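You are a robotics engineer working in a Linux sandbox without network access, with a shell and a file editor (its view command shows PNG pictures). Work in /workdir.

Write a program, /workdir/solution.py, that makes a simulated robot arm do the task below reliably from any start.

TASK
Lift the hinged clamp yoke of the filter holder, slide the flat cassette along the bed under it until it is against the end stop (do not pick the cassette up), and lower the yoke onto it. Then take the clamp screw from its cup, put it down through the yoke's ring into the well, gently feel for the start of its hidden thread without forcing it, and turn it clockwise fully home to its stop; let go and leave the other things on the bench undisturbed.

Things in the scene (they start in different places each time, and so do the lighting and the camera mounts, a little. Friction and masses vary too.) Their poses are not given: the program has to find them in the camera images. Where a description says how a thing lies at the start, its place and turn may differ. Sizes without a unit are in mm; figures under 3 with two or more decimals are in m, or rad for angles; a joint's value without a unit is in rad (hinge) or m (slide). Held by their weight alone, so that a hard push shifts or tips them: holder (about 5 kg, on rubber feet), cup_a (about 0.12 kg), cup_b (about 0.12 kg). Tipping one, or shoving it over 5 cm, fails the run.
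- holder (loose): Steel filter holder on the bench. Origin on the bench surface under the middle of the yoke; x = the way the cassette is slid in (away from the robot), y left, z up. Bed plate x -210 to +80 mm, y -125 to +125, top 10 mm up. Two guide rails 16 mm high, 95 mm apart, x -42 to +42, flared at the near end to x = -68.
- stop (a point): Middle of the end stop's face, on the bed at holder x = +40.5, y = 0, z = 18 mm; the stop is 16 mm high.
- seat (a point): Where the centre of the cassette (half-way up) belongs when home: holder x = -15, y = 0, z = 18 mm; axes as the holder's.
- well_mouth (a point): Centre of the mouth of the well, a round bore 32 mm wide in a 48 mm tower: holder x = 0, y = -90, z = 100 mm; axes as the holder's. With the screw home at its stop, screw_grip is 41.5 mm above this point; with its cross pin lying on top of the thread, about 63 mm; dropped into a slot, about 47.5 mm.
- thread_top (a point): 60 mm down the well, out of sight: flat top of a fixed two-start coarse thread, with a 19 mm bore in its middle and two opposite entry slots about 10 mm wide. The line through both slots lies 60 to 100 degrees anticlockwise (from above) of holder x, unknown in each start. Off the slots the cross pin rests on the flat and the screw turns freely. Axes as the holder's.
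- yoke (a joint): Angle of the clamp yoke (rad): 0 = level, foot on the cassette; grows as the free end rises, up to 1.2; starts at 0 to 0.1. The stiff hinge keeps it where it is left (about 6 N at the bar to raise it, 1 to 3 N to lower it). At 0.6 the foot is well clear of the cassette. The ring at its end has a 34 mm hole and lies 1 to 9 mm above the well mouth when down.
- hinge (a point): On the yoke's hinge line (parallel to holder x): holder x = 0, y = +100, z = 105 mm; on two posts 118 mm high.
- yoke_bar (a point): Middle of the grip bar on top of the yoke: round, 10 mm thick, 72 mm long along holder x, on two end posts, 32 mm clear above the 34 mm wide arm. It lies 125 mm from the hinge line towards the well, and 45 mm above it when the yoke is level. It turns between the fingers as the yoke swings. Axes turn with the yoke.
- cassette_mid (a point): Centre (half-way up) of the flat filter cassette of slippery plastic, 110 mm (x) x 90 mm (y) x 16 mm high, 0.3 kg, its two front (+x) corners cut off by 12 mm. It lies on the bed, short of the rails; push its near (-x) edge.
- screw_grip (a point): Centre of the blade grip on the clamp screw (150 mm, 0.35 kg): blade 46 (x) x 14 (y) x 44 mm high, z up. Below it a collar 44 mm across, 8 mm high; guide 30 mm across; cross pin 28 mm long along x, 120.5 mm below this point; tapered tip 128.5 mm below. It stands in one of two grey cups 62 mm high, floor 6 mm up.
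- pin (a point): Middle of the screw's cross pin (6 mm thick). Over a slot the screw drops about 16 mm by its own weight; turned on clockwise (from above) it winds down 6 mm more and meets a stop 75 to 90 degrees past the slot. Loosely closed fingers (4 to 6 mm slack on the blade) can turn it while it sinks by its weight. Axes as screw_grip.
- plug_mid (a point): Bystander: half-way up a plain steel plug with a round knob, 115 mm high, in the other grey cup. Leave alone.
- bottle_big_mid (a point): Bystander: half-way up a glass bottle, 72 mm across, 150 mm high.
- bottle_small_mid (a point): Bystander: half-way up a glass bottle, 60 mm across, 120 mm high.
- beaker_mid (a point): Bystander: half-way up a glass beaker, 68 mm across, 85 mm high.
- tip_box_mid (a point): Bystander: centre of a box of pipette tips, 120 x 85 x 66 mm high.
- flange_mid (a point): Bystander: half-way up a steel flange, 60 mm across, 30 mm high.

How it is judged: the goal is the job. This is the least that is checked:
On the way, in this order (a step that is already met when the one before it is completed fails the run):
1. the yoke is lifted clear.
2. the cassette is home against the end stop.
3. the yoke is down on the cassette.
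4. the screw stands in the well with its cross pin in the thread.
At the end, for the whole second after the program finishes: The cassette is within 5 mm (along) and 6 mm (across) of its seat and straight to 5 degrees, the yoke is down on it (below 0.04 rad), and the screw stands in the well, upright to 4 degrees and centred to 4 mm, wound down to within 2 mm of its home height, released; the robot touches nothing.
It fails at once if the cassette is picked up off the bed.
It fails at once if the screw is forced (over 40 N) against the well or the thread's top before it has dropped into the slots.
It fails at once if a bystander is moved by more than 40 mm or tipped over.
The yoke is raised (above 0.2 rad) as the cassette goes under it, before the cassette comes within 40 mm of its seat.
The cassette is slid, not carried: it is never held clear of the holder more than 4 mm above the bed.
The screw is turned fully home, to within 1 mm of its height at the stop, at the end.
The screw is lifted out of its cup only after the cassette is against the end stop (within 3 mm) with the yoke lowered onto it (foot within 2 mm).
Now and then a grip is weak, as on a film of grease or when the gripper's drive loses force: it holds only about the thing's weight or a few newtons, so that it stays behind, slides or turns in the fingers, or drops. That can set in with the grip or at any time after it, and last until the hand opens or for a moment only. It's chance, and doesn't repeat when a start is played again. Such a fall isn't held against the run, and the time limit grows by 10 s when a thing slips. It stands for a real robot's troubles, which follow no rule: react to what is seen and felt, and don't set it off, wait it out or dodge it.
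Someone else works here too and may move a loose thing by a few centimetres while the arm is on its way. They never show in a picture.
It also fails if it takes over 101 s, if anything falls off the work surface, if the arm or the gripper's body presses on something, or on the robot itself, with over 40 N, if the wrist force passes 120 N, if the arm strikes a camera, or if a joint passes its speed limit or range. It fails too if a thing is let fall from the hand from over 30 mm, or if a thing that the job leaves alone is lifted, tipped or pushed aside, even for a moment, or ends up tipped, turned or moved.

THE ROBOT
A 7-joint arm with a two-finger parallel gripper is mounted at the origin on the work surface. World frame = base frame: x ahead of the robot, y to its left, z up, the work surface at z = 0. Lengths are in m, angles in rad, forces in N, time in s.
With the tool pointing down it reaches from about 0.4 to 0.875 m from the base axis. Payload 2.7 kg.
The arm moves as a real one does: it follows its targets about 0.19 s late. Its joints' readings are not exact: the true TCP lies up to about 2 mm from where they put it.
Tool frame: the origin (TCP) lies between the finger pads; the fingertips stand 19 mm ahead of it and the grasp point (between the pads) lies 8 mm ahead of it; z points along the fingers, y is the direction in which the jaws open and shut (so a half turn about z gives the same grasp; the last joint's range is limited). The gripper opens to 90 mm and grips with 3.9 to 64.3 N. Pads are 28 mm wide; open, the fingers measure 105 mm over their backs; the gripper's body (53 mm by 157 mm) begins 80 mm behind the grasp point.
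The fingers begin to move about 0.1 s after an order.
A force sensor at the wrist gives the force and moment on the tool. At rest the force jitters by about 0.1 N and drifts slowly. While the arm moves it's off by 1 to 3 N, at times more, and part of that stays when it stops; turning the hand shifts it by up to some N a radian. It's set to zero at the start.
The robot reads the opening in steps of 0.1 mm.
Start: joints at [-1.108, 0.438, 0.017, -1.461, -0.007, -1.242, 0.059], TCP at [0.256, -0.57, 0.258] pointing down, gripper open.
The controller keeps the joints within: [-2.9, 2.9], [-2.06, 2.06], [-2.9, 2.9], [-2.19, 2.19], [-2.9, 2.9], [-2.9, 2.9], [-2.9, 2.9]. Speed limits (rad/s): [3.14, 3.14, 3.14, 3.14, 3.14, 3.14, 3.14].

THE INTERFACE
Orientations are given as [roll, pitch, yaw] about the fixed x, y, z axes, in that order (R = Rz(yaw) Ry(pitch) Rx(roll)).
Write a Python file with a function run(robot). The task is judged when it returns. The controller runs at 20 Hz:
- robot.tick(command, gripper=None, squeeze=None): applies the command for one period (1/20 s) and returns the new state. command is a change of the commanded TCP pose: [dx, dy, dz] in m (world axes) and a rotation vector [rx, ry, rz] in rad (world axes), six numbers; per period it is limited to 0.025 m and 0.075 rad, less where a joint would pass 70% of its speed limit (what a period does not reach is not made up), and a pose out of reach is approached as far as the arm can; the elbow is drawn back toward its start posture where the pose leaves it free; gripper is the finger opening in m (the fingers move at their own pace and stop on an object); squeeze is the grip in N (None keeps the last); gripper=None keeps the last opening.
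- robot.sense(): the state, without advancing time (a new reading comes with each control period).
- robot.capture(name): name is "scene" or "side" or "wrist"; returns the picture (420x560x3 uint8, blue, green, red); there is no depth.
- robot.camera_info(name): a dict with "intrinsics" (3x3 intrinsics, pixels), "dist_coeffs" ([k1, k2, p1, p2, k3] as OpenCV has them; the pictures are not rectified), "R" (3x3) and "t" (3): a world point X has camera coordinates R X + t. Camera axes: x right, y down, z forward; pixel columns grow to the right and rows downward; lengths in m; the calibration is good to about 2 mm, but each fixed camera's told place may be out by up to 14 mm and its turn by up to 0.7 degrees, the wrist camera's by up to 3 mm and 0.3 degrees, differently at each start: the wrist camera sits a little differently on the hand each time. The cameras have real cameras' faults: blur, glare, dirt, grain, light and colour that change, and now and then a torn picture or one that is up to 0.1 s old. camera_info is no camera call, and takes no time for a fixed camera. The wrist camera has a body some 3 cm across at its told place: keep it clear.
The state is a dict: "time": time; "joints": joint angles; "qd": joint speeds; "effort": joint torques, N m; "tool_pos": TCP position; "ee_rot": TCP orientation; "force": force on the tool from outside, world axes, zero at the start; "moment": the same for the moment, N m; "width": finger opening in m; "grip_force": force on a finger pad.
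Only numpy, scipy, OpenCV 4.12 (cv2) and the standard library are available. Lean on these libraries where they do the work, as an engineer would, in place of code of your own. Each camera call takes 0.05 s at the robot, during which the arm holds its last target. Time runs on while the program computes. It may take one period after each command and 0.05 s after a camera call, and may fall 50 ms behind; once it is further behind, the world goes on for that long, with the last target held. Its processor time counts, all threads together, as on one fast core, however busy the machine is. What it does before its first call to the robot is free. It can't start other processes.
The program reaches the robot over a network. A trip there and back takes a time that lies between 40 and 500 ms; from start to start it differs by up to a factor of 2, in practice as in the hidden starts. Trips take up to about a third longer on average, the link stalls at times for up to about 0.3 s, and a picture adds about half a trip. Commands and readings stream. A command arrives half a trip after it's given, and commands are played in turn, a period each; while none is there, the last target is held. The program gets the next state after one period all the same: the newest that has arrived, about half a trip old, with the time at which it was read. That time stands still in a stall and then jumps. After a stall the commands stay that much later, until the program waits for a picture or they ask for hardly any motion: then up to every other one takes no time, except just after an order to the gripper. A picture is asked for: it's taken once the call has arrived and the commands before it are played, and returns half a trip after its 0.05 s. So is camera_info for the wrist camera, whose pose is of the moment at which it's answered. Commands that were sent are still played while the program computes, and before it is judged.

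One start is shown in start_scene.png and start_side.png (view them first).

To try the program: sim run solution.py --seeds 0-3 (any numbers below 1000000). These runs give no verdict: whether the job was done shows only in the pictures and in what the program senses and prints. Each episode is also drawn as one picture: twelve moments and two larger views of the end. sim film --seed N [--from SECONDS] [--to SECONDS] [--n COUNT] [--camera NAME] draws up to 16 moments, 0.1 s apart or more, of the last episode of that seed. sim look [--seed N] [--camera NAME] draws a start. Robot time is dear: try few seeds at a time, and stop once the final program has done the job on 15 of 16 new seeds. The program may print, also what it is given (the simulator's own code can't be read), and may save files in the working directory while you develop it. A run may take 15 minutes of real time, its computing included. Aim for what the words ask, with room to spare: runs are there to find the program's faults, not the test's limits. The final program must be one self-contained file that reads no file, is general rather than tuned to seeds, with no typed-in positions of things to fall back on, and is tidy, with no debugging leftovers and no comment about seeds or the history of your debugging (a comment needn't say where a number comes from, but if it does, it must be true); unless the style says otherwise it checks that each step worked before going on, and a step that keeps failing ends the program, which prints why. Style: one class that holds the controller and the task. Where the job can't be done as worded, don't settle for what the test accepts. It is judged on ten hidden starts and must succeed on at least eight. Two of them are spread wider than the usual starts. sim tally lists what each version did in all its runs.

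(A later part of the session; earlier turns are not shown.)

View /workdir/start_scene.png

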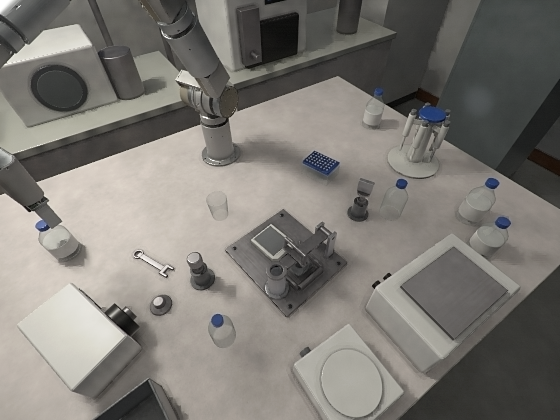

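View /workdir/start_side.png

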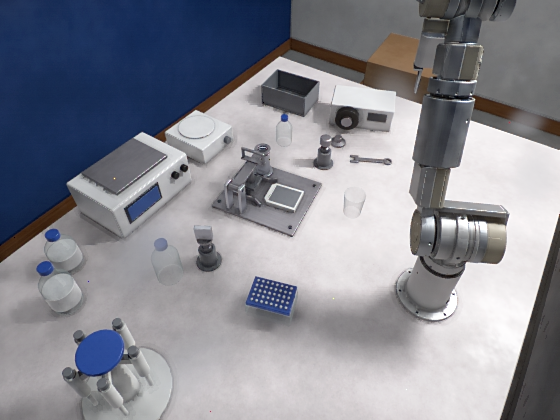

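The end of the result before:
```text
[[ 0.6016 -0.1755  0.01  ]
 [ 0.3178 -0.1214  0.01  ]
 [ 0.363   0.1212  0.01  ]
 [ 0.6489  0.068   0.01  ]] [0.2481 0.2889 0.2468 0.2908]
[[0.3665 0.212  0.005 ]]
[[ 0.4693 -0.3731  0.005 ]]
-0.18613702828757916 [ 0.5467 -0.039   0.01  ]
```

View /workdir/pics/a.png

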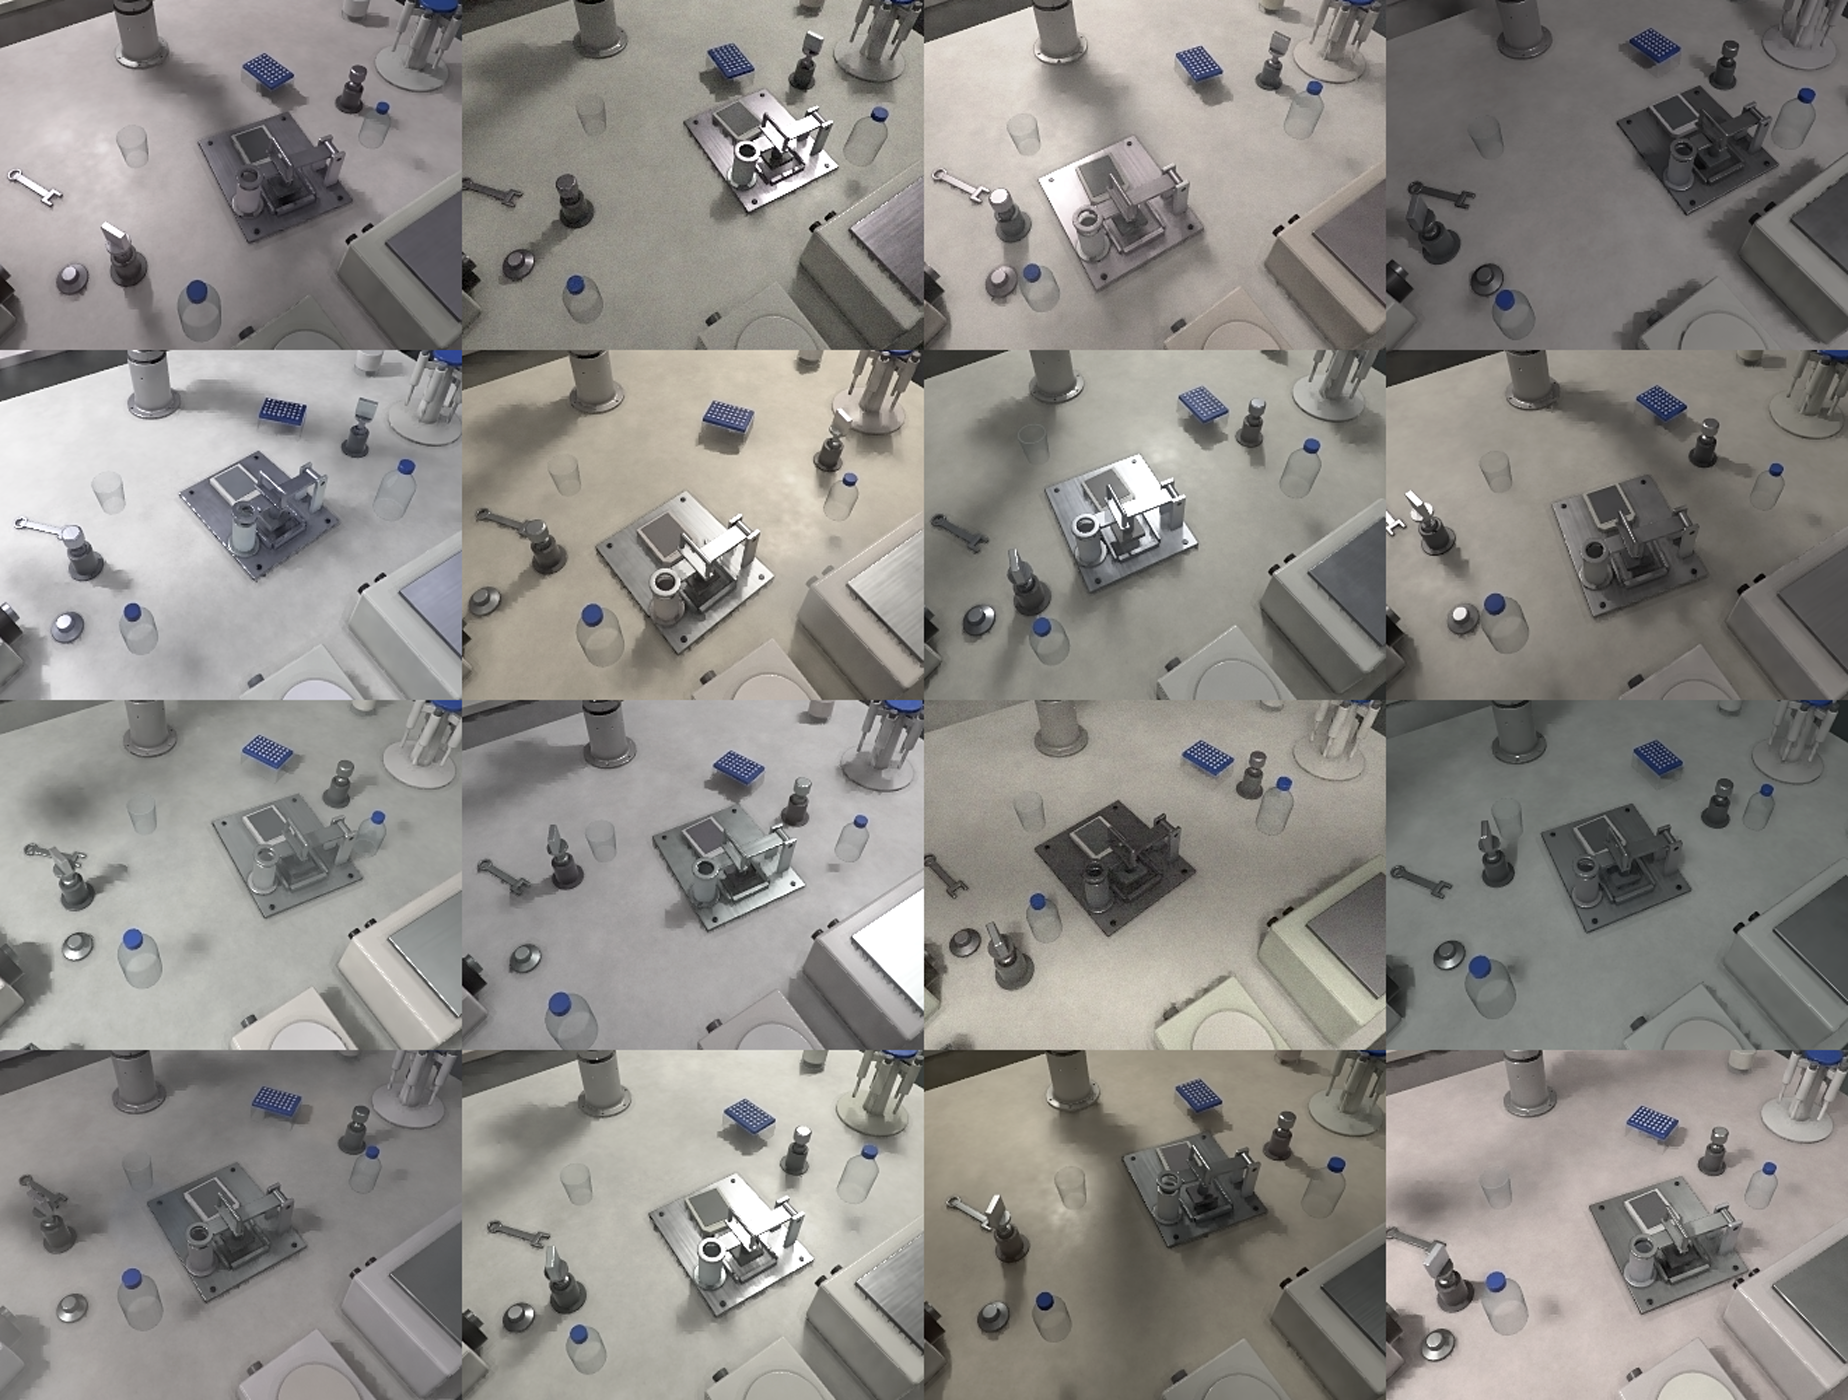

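```bash
cd /workdir && cat > dev/probe2.py <<'E'
import numpy as np, cv2, pickle
from scipy.spatial.transform import Rotation as Rot
def run(robot):
    np.set_printoptions(precision=4,suppress=True,linewidth=150)
    s=robot.sense(); out=[]; log=[]
    def snap(n='wrist'):
        im=robot.capture(n); ci=robot.camera_info(n); s=robot.sense(); out.append((n,im,ci,s))
    p=np.array(s['tool_pos']); R=Rot.from_euler('xyz',s['ee_rot'])
    def ori(yaw,pitch=0,roll=0): return Rot.from_euler('z',yaw)*Rot.from_euler('y',pitch)*Rot.from_euler('x',np.pi+roll)
    def go(pt,Rt,g=None):
        nonlocal p,R
        dp=np.array(pt)-p; dr=(Rt*R.inv()).as_rotvec(); u0=0
        n=int(20*max(0.6,np.linalg.norm(dp)/0.22,np.linalg.norm(dr)/0.75))
        for i in range(1,n+1):
            u=i/n; u=u**3*(10-15*u+6*u*u)
            st=robot.tick(list(dp*(u-u0))+list(dr*(u-u0)),gripper=g); u0=u; log.append((p+dp*u,st))
        p=np.array(pt);R=Rt
        for i in range(10):
            st=robot.tick([0]*6); log.append((p,st))
        print(len(out),round(st['time'],1),st['tool_pos']-p,(Rot.from_euler('xyz',st['ee_rot'])*R.inv()).as_rotvec(),st['joints'],st['force'],st['moment'])
        p=np.array(st['tool_pos']);R=Rot.from_euler('xyz',st['ee_rot'])
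    def look(T,yaw,pitch,d,g=None):
        Rt=ori(yaw,pitch); M=Rt.as_matrix()
        go(np.array(T)-M@np.array([0.06,0,d]),Rt,g); snap()
    snap('scene');snap('side')
    go([0.45,0,0.48],ori(0)); snap()
    h=-0.186; H=np.array([0.52,-0.035,0.05])
    look(H,h,0,0.2)
    look(H,h-1.5,0,0.2)
    look(H,h-1.57,0.6,0.19)
    look(H+[0.03,0,0],h,0.6,0.2)
    look(H,h+1.57,0.6,0.19)
    look(H,h+1.5,0,0.2,0.0)
    look(H+[0.02,0,0],h+2.6,0.0,0.2,0.02);snap('scene');snap('side')
    S=np.array([0.367,0.212,0.1])
    look(S,2.1,0.0,0.15,0.09)
    look(S,1.3,0.7,0.13)
    look(S,0.3,0.7,0.13)
    look(S,0.5,0.0,0.10)
    go([0.5,-0.1,0.3],ori(-0.5))
    look([0.469,-0.373,0.1],-0.7,0.6,0.16)
    pickle.dump((out,log),open('/workdir/dev/d/p2.pkl','wb'))
E
sim run dev/probe2.py --seeds 0; cat > dev/v3.py <<'E'
from common import *
o,log=pickle.load(open('dev/d/p2.pkl','rb'))
W=[x[1] for x in o if x[0]=='wrist']
W+= [W[0]*0]*(16-len(W))
for k in range(4):
    I=W[4*k:4*k+4]
    cv2.imwrite(f'pics/a{k}.png',cv2.resize(np.vstack([np.hstack(I[:2]),np.hstack(I[2:])]),None,fx=1.7,fy=1.7,interpolation=cv2.INTER_CUBIC))
E
python3 dev/v3.py
```

View /workdir/pics/a0.png

View /workdir/pics/a1.png

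View /workdir/pics/a2.png

```text
seed 0: ran (35.38 s)
  peaks (forces smoothed over 0.04 s; joint_speed as a share of its limit): {'wrist_N': 1.64, 'joint_speed': 0.54}
  printed:
    2 3.8 [ 0.     -0.0002  0.0007] [-0.     -0.0014  0.0005] [-0.2238 -0.0112  0.2995 -1.5006  0.0032 -1.6504  0.0755] [-1.0725 -0.246  -0.3258] [-0.0013  0.0374  0.0179]
    3 5.7 [ 0.0006 -0.0004  0.0015] [-0.0015 -0.0016  0.0002] [-0.0731  0.1252  0.1026 -1.8974 -0.0159 -1.1181  0.2214] [-0.5499 -0.1099  0.0339] [0.0028 0.0188 0.0008]
    4 8.5 [-0.0006  0.0001 -0.0015] [ 0.0012 -0.0019 -0.0008] [ 0.1758  0.2772 -0.0829 -1.7199  0.0261 -1.1435  1.7721] [ 0.1831 -0.0639  0.1332] [0.0017 0.0055 0.0002]
    5 10.1 [0.0002 0.0006 0.0006] [-0.0035  0.0007  0.001 ] [-0.4189  0.3641 -0.0515 -1.6994  0.6094 -1.3201  1.0575] [0.4291 0.098  0.1643] [-0.4558  0.0752 -0.0043]
    6 13.0 [ 0.0001 -0.0014 -0.0003] [-0.0032  0.0028  0.0006] [-0.2177  0.7833  0.3294 -1.0205 -0.0848 -1.9547  0.2684] [-0.3941 -0.2427  0.3982] [-0.0815 -0.4559  0.0083]
    7 15.9 [ 0.     -0.0004  0.0002] [-0.0055  0.0036  0.0003] [ 0.2198  0.4216  0.2142 -1.7135 -0.5739 -1.4355 -0.75  ] [-0.5233 -0.4584 -0.1999] [ 0.4674 -0.0823 -0.0034]
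    8 17.6 [ 0.0017  0.0036 -0.0011] [0.0023 0.0019 0.003 ] [-0.1429  0.2366  0.0369 -1.7669 -0.0072 -1.1404 -1.421 ] [-0.9639 -1.0248 -0.6283] [-0.0397  0.0297  0.0157]
    9 19.9 [-0.0018 -0.0007  0.0012] [ 0.0047 -0.0008 -0.0033] [-0.1939  0.3531  0.1576 -1.5995 -0.0533 -1.1929 -2.4369] [ 0.0377 -0.7417  0.178 ] [ 0.0075 -0.0069  0.0084]
    12 22.6 [-0.0001 -0.0003 -0.0007] [-0.0017  0.0041  0.0035] [ 0.3297  0.061   0.1373 -1.9753 -0.009  -1.1103 -1.6327] [-0.2214 -0.8612  0.1172] [-0.0087 -0.0037  0.0121]
    13 25.0 [ 0.0006 -0.0012 -0.0001] [ 0.0049 -0.0042  0.0039] [ 0.7941  0.4885  0.075  -1.6398 -0.3094 -1.6603 -0.3549] [-0.7808 -1.0716  0.196 ] [ 0.5027 -0.1239  0.0053]
    14 27.3 [ 0.0007 -0.0025 -0.0003] [-0.008   0.0047 -0.0051] [ 0.5625  0.6037 -0.1147 -1.4363  0.1615 -1.8073  0.1319] [-0.253  -0.5502  0.1261] [ 0.1482 -0.5223  0.023 ]
    15 29.2 [-0.0008  0.004   0.0022] [0.0006 0.0132 0.002 ] [ 0.7374  0.0321 -0.1173 -2.1325  0.0142 -0.9877  0.1104] [-1.2002 -0.7683 -0.2751] [-0.0139  0.0341  0.0067]
    16 31.7 [-0.0019 -0.0025 -0.0014] [-0.0081 -0.01   -0.0003] [ 0.1776  0.2598 -0.3805 -1.649   0.0947 -1.2407  0.2793] [-0.3271  0.1827  0.1571] [0.0153 0.0124 0.0074]
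    16 33.5 [0.0006 0.0022 0.0021] [-0.0012 -0.0045  0.0007] [-0.6042  0.8898 -0.087  -0.7972  0.0905 -2.0522  0.0362] [-0.5504  0.122   0.2991] [-0.2934 -0.3421  0.0142]
seed 0 drawn, picture: /workdir/pics/film_2_0.png
1 run
```

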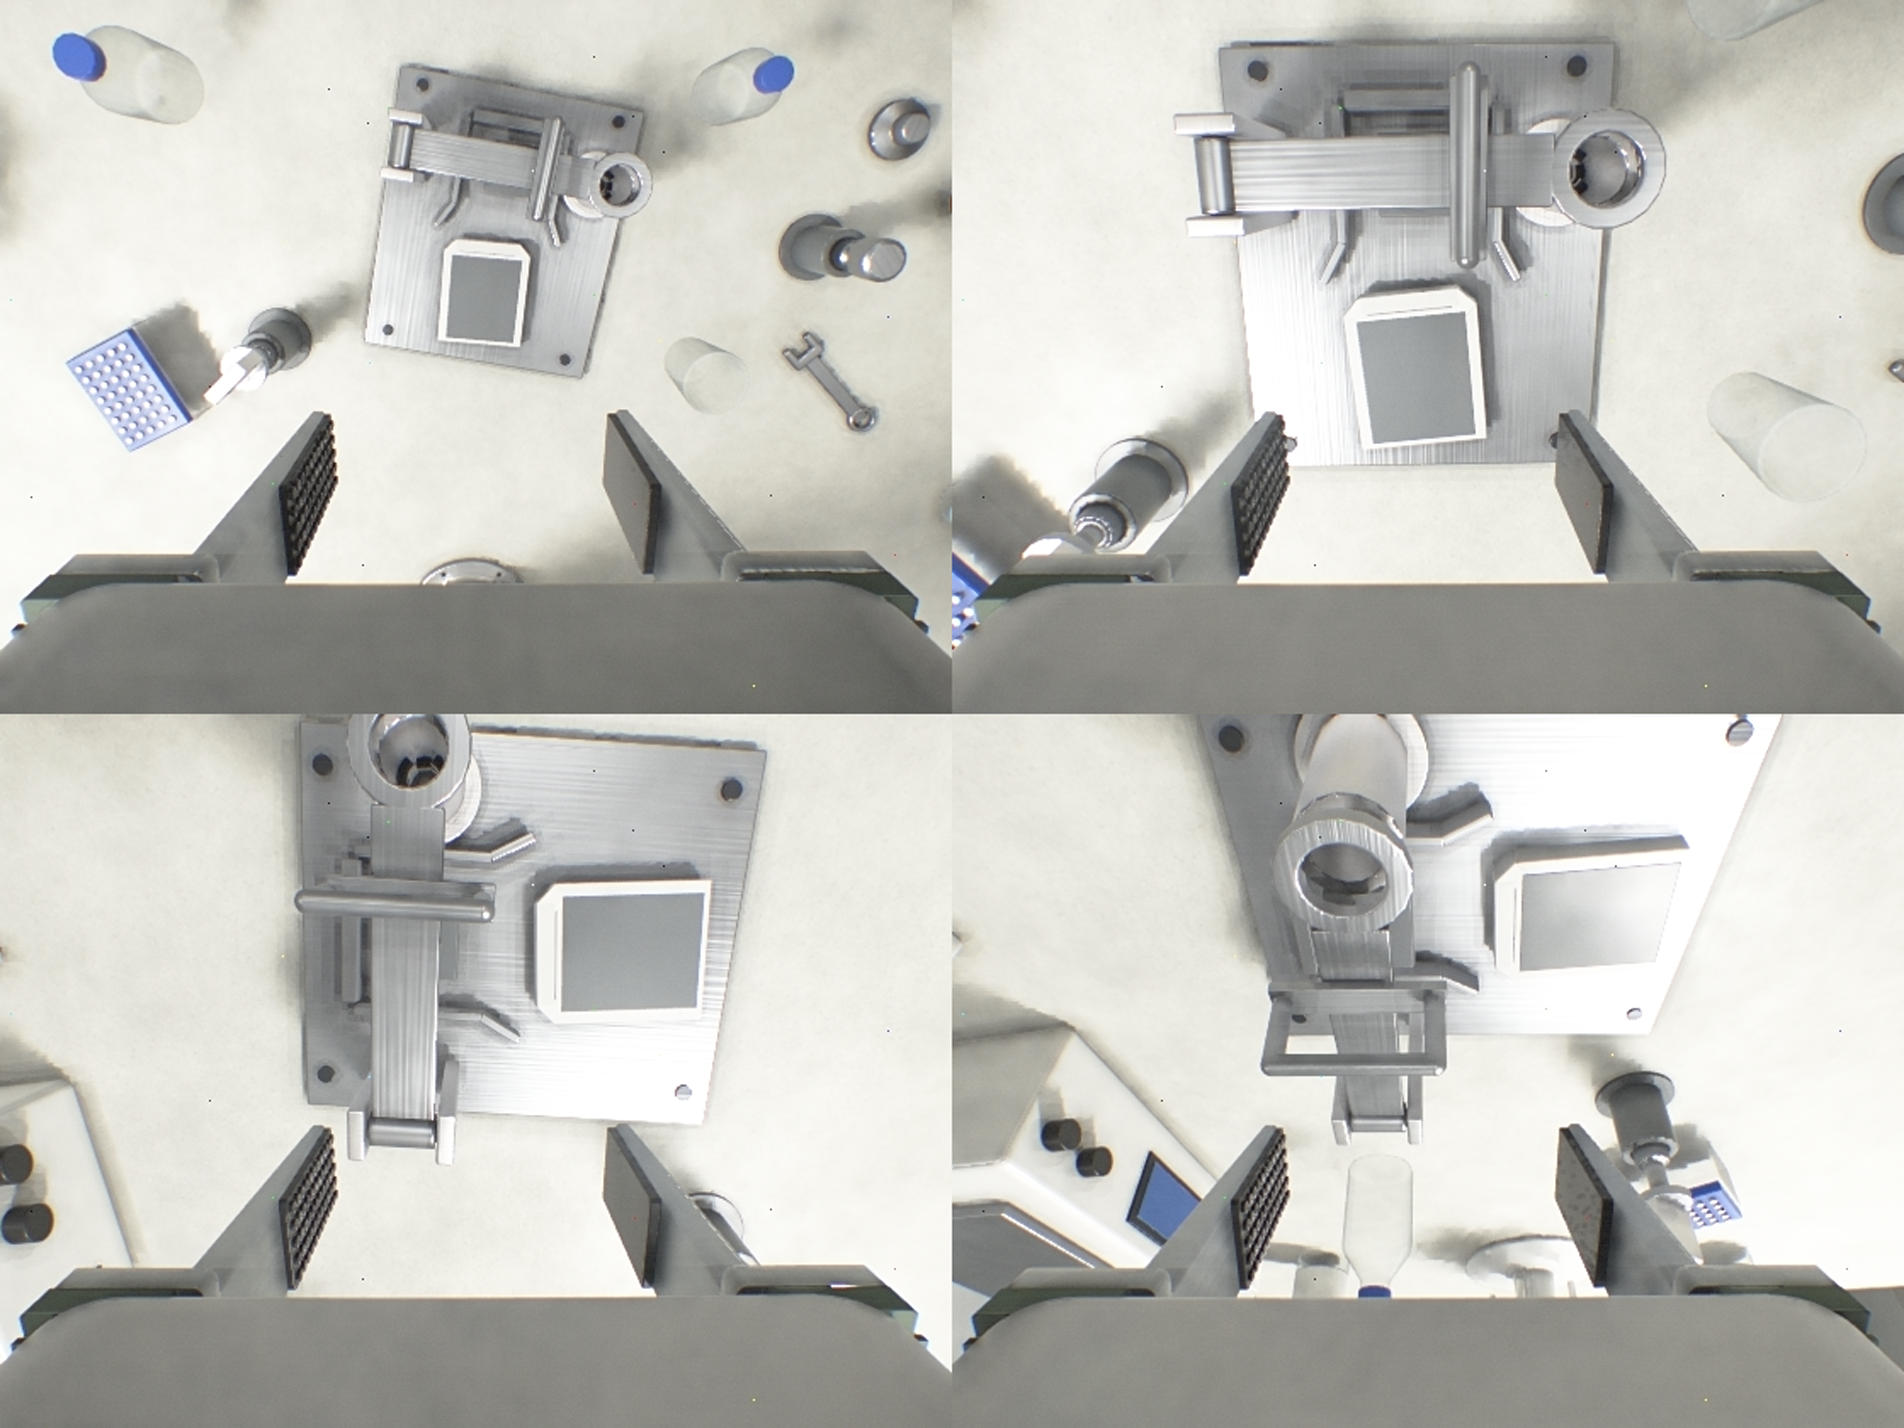

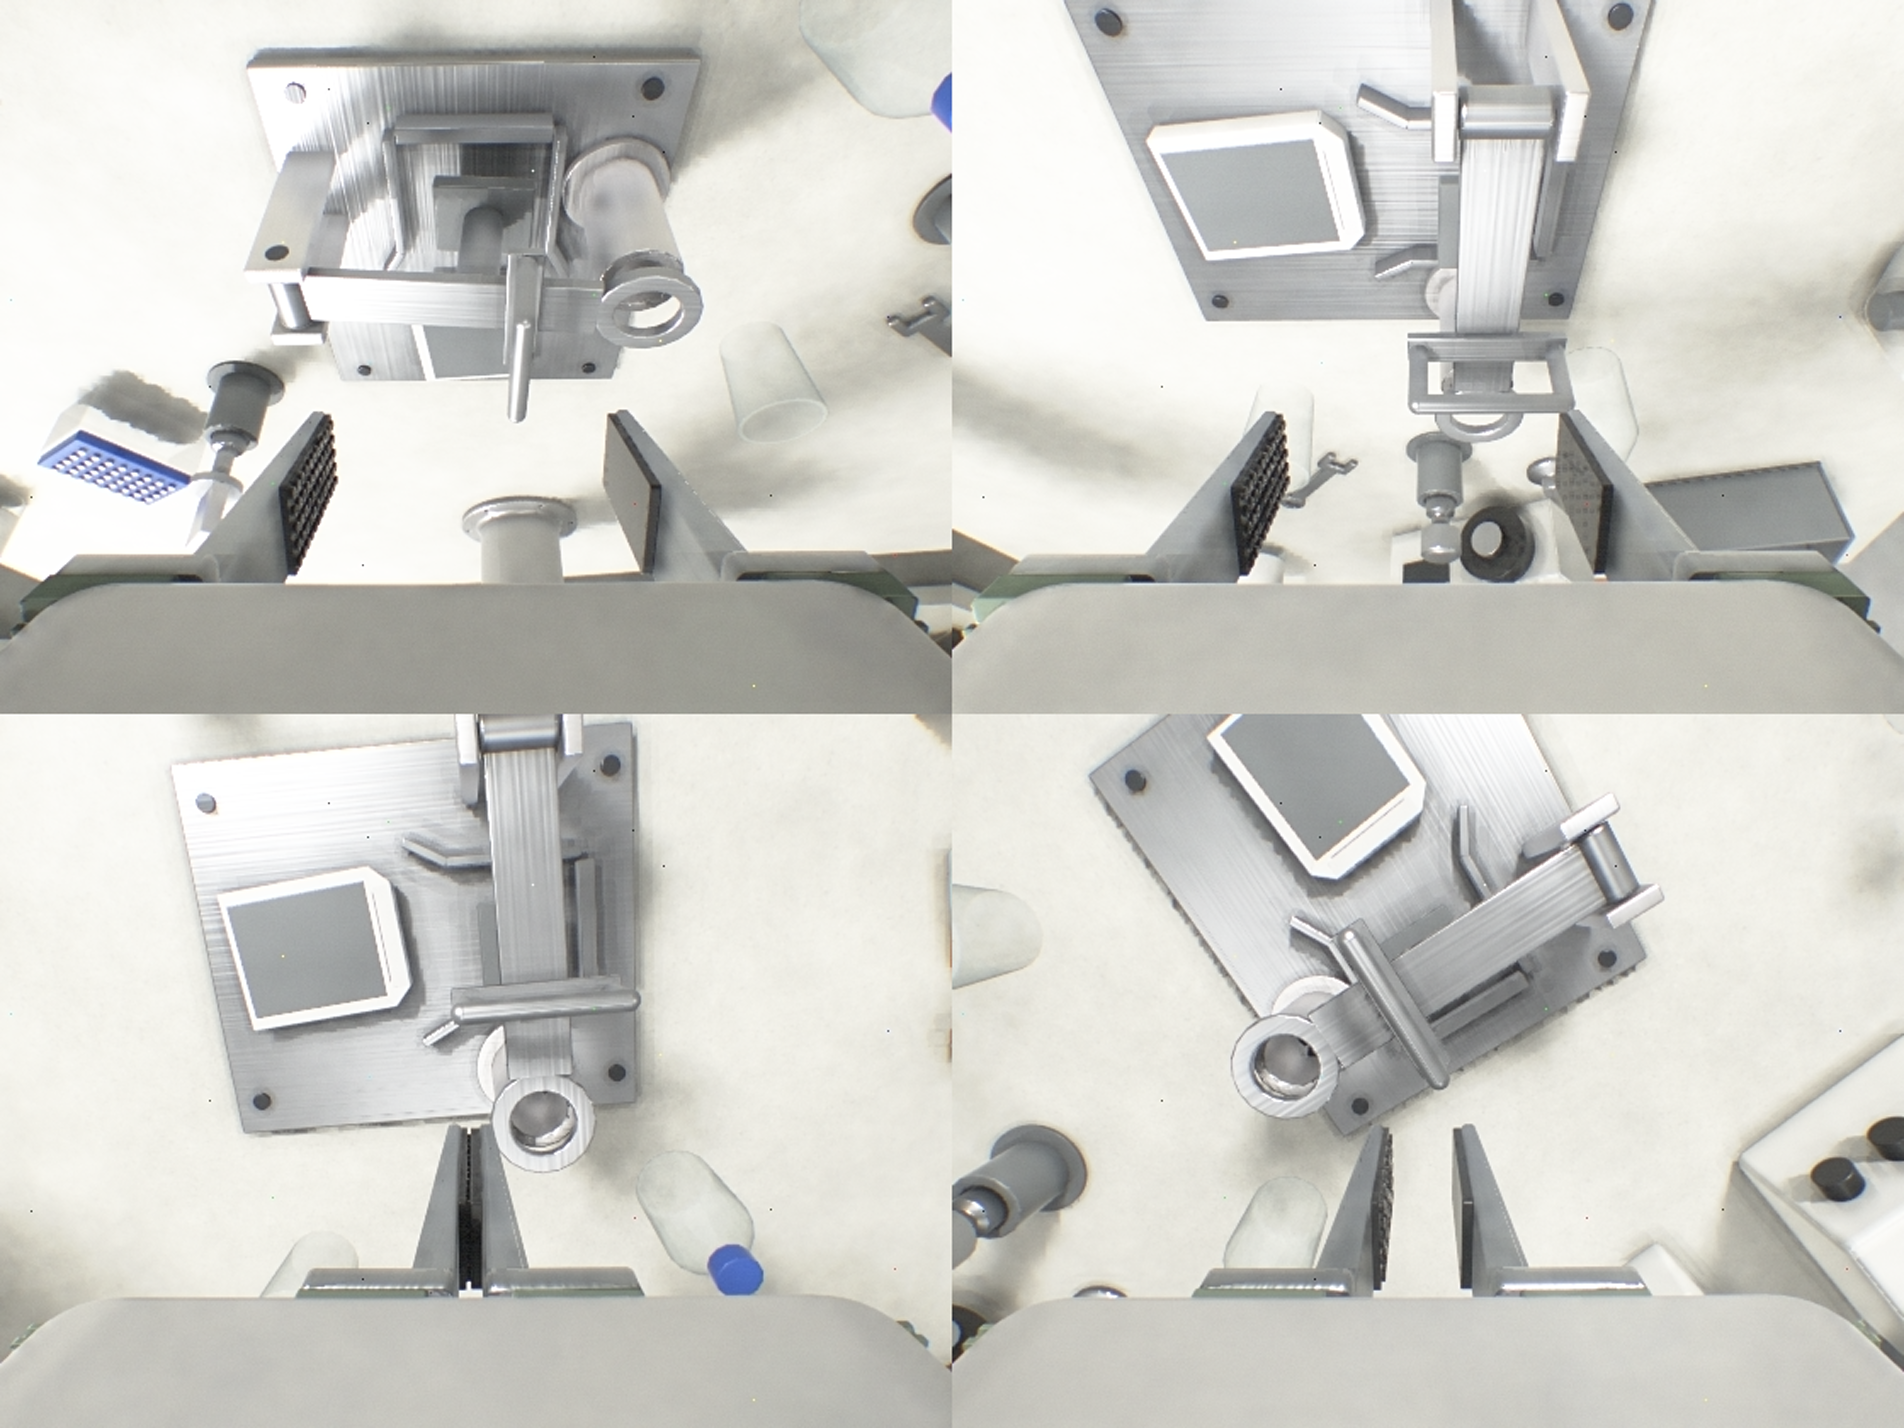

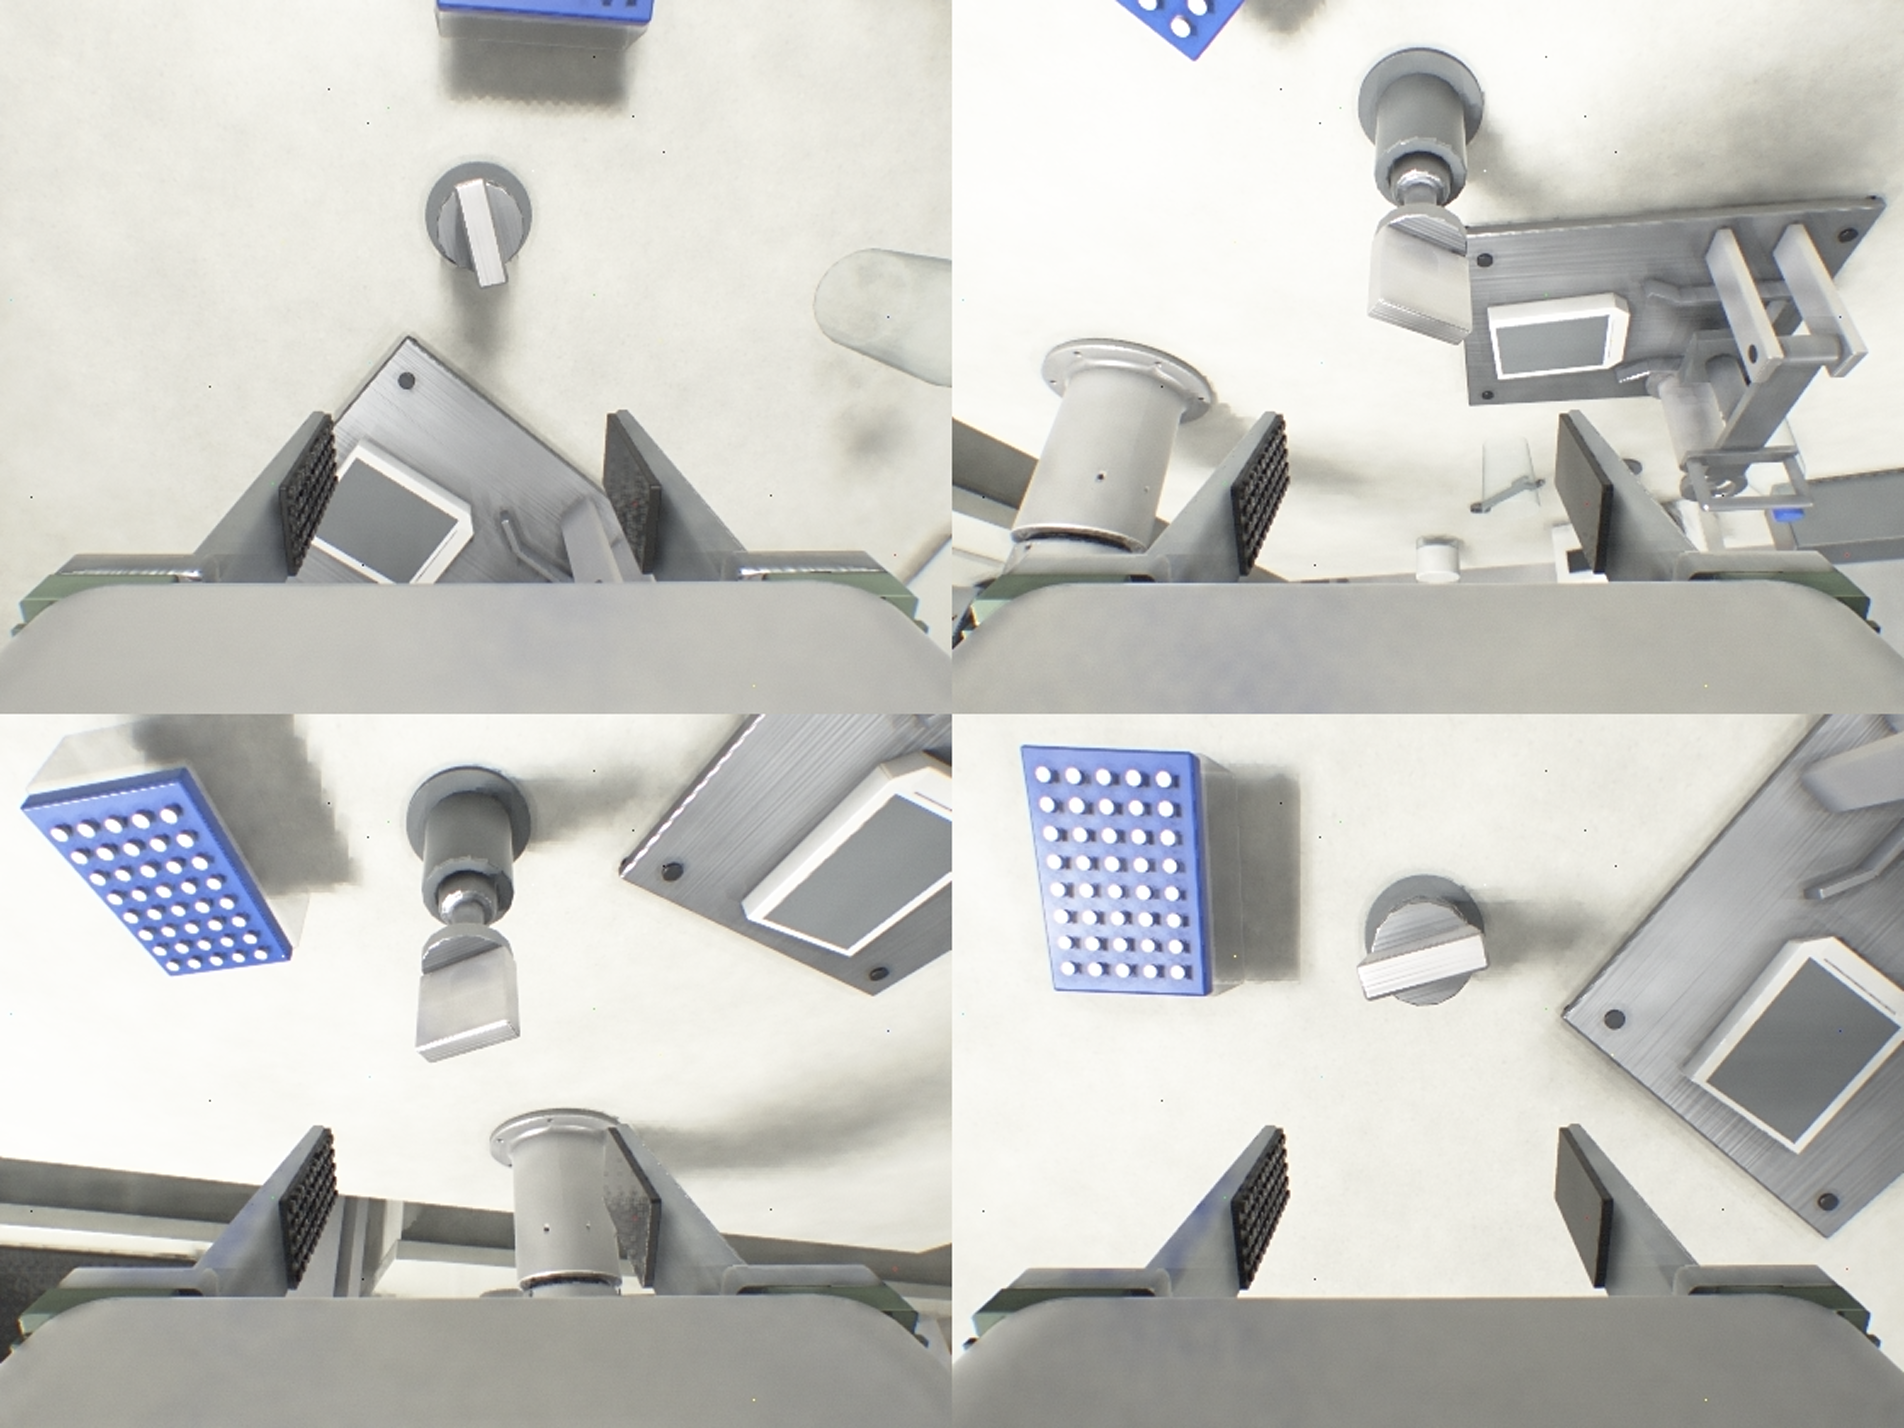

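```bash
cd /workdir && cat > dev/v4.py <<'E'
from common import *
from scipy.optimize import least_squares
o,log=pickle.load(open('dev/d/p2.pkl','rb'))
W=[x for x in o if x[0]=='wrist']
def px(k,u,v):
    return (np.array([u-952*(k%2),v-714*((k%4)//2)])+.5)/1.7-.5
def tri(*obs):
    f=lambda X:np.concatenate([proj(W[k][2],X)[0]-px(k,u,v) for k,u,v in obs])
    r=least_squares(f,[.5,0,.05]);return r.x,np.abs(r.fun).max()
cs=[tri((0,402,65),(1,1219,46),(2,305,1102),(4,248,66),(6,632,724))[0],tri((0,643,111),(1,1615,44),(4,700,59),(5,1582,318),(6,636,1101))[0],tri((0,582,377),(2,767,750),(5,1206,320),(6,245,1131))[0],tri((0,365,341),(2,700,1124),(6,172,767),(7,1089,774))[0]]
print(np.array(cs))
P=np.array(cs);ex=P[0]-P[3]+P[1]-P[2];h=np.arctan2(ex[1],ex[0]);R=Rot.from_euler('z',h).as_matrix();O=P.mean(0)+R[:,0]*.065;O[2]=0;print(O,h)
def T(n,*obs):
    X,e=tri(*obs);print(n,(R.T@(X-O)*1000).round(1),round(e,1))
def B(n,k,u,v,z): print(n,(R.T@(back(W[k][2],px(k,u,v),z/1000)[0]-O)*1000).round(1))
T('bolt',(0,422,84),(1,1257,70),(2,325,1074),(4,295,92),(5,1620,16),(6,611,764))
T('bolt',(0,618,121),(1,1576,66),(2,322,764),(4,652,88),(5,1555,299),(6,617,1072),(7,1360,1106))
T('bolt',(0,565,359),(2,731,789),(3,1739,732),(5,1219,301),(6,262,1101))
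T('bolt',(0,388,329),(2,683,1092),(3,1634,1013),(5,1108,21),(6,205,802),(7,1135,779))
T('ring',(1,1609,168),(3,1343,875),(4,652,311),(6,543,1123),(7,1284,1066))
B('ring o',1,1665,168,118);B('ring o',1,1553,168,118);B('ring i',1,1645,168,118)
for u,v in((1176,114),(1234,114),(1176,134),(1187,218),(1187,236),(1243,236)):B('post',1,u,v,118)
for u,v in((1240,141),(1240,207),(1550,135),(1550,205)):B('arm',1,u,v,114)
T('barend',(1,1468,62),(2,296,900),(6,640,1000),(7,1442,1088))
T('barend',(1,1467,267),(2,495,912),(6,452,1014),(7,1343,930))
T('crossplate',(1,1450,75),(6,620,976),(5,1566,338))
T('crossplate',(6,451,989),(5,1408,337),(7,1360,917))
for u,v in((1346,319),(1362,295),(1460,284),(1476,304),(1485,439),(1362,449),(1357,322),(1465,311),(1474,431),(1370,442),(1364,311),(1455,303)):B('cass',1,u,v,26)
for u,v in((1320,279),(1329,282),(1338,242),(1346,243),(1511,279),(1520,275),(1503,240),(1494,242)):B('rail',1,u,v,26)
for u,v in((395,128),(553,127),(395,143),(553,143)):B('stop',4,u,v,26)
T('foot',(4,434,190),(2,365,985));
for u,v in((432,177),(534,177),(434,190),(534,190)):B('foot',4,u,v,38)
for u,v in((477,905),(480,985)):B('foot',6,u,v,40)
for u,v in((563,190),(615,138),(670,185)):B('towerflange',4,u,v,16)
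# kinematics
Q=np.array([s['joints'] for _,s in log]);X=np.array([s['tool_pos'] for _,s in log]);RR=Rot.from_euler('xyz',[s['ee_rot'] for _,s in log]).as_matrix()
def fk(q,a):
    R=Rot.identity(len(q));p=np.tile([0,0,a[0]],(len(q),1)).astype(float)
    for i,(ax,sg,L) in enumerate(zip('zyzyzyz',[1,1,1,-1,1,-1,1],[0,0,a[1],0,a[2],0,a[3]])):
        R=R*Rot.from_euler(ax,sg*q[:,i]);p+=R.apply([a[4+i],0,L])
    return p,R
r=least_squares(lambda a:(fk(Q,a)[0]-X).ravel(),[.3,.47,.45,.3]+[0]*7);print(r.x,np.abs(r.fun).max())
print((fk(Q,r.x)[1].inv()*Rot.from_matrix(RR)).as_rotvec()[::100])
E
python3 dev/v4.py
```

```bash
cd /workdir && cat > dev/v5.py <<'E'
from common import *
o,log=pickle.load(open('dev/d/p2.pkl','rb'))
W=[x[1] for x in o if x[0]=='wrist']
up=lambda im,f:cv2.resize(im,None,fx=f,fy=f,interpolation=cv2.INTER_CUBIC)
a=np.hstack([up(W[9][20:210,225:325],5),up(W[10][20:210,225:325],5),up(W[12][20:210,225:325],5)])
b=up(W[7][230:360,130:430],5)
cv2.imwrite('pics/a.png',np.vstack([a,b]))
E
python3 dev/v5.py
```

View /workdir/pics/a.png

```text
[[ 0.6486  0.0655  0.0144]
 [ 0.6075 -0.1755  0.0156]
 [ 0.325  -0.1257  0.015 ]
 [ 0.4495 -0.003   0.2395]]
[ 0.5726 -0.0571  0.    ] 0.03870852144433395
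bolt [ 63.3 101.   16.1] 4.7
bolt [ 20.5 -93.2  17.6] 2.9
bolt [-226.6  -39.4   18.7] 2.8
bolt [-201.6  116.8  -13.8] 123.1
ring [-40.9 -70.7 128.2] 3.0
ring o [ -48.8 -100.6  118. ]
ring o [-37.  -47.5 118. ]
ring i [-46.7 -91.1 118. ]
post [ 27.1 121.6 118. ]
post [ 20.8  94.9 118. ]
post [ 18.6 124.6 118. ]
post [-19.9 132.3 118. ]
post [-28.2 135.1 118. ]
post [-34.6 107.8 118. ]
arm [  9.1  96.8 114. ]
arm [-20.7 106.3 114. ]
arm [-21.7 -49.5 114. ]
arm [-54.2 -43.9 114. ]
barend [  7.1  -8.3 189.6] 4.4
barend [-63.6   7.1 185.1] 5.0
crossplate [ 15.7  -8.7 126.4] 4.0
crossplate [-63.4   8.9 125.1] 2.2
cass [-104.9   85.5   26. ]
cass [-91.4  70.9  26. ]
cass [-98.7   5.6  26. ]
cass [-114.4   -2.1   26. ]
cass [-212.7   11.2   26. ]
cass [-200.5   99.3   26. ]
cass [-108.6   78.8   26. ]
cass [-117.4    6.1   26. ]
cass [-204.7   17.7   26. ]
cass [-196.4   92.3   26. ]
cass [-102.3   72.3   26. ]
cass [-110.6   11.5   26. ]
rail [-74.7  95.3  26. ]
rail [-78.  90.  26.]
rail [-53.9  77.3  26. ]
rail [-55.7  72.4  26. ]
rail [-103.   -28.1   26. ]
rail [-101.7  -34.5   26. ]
rail [-76.6 -27.8  26. ]
rail [-76.6 -21.8  26. ]
stop [34.1 51.2 26. ]
stop [ 14.5 -36.5  26. ]
stop [25.1 54.3 26. ]
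stop [  4.4 -35.3  26. ]
foot [11.6 37.4 59.9] 4.8
foot [ 5.6 36.9 38. ]
foot [ -7.8 -21.5  38. ]
foot [-3.4 38.2 38. ]
foot [-16.8 -20.2  38. ]
foot [-40.1  41.   40. ]
foot [-52.8  -6.8  40. ]
towerflange [-36.7 -37.7  16. ]
towerflange [ -6.6 -72.   16. ]
towerflange [ -47.9 -105.2   16. ]
[ 0.2735  0.4827  0.4326  0.28    0.0083  0.0475 -0.035   0.0128  0.0193  0.0012  0.0041] 0.05831613855713233
[[ 0.      0.      3.1416]
 [ 0.      0.      3.1416]
 [ 0.     -0.      3.1416]
 [ 0.      0.      3.1416]
 [-0.     -0.     -3.1416]
 [ 0.      0.      3.1416]]
```

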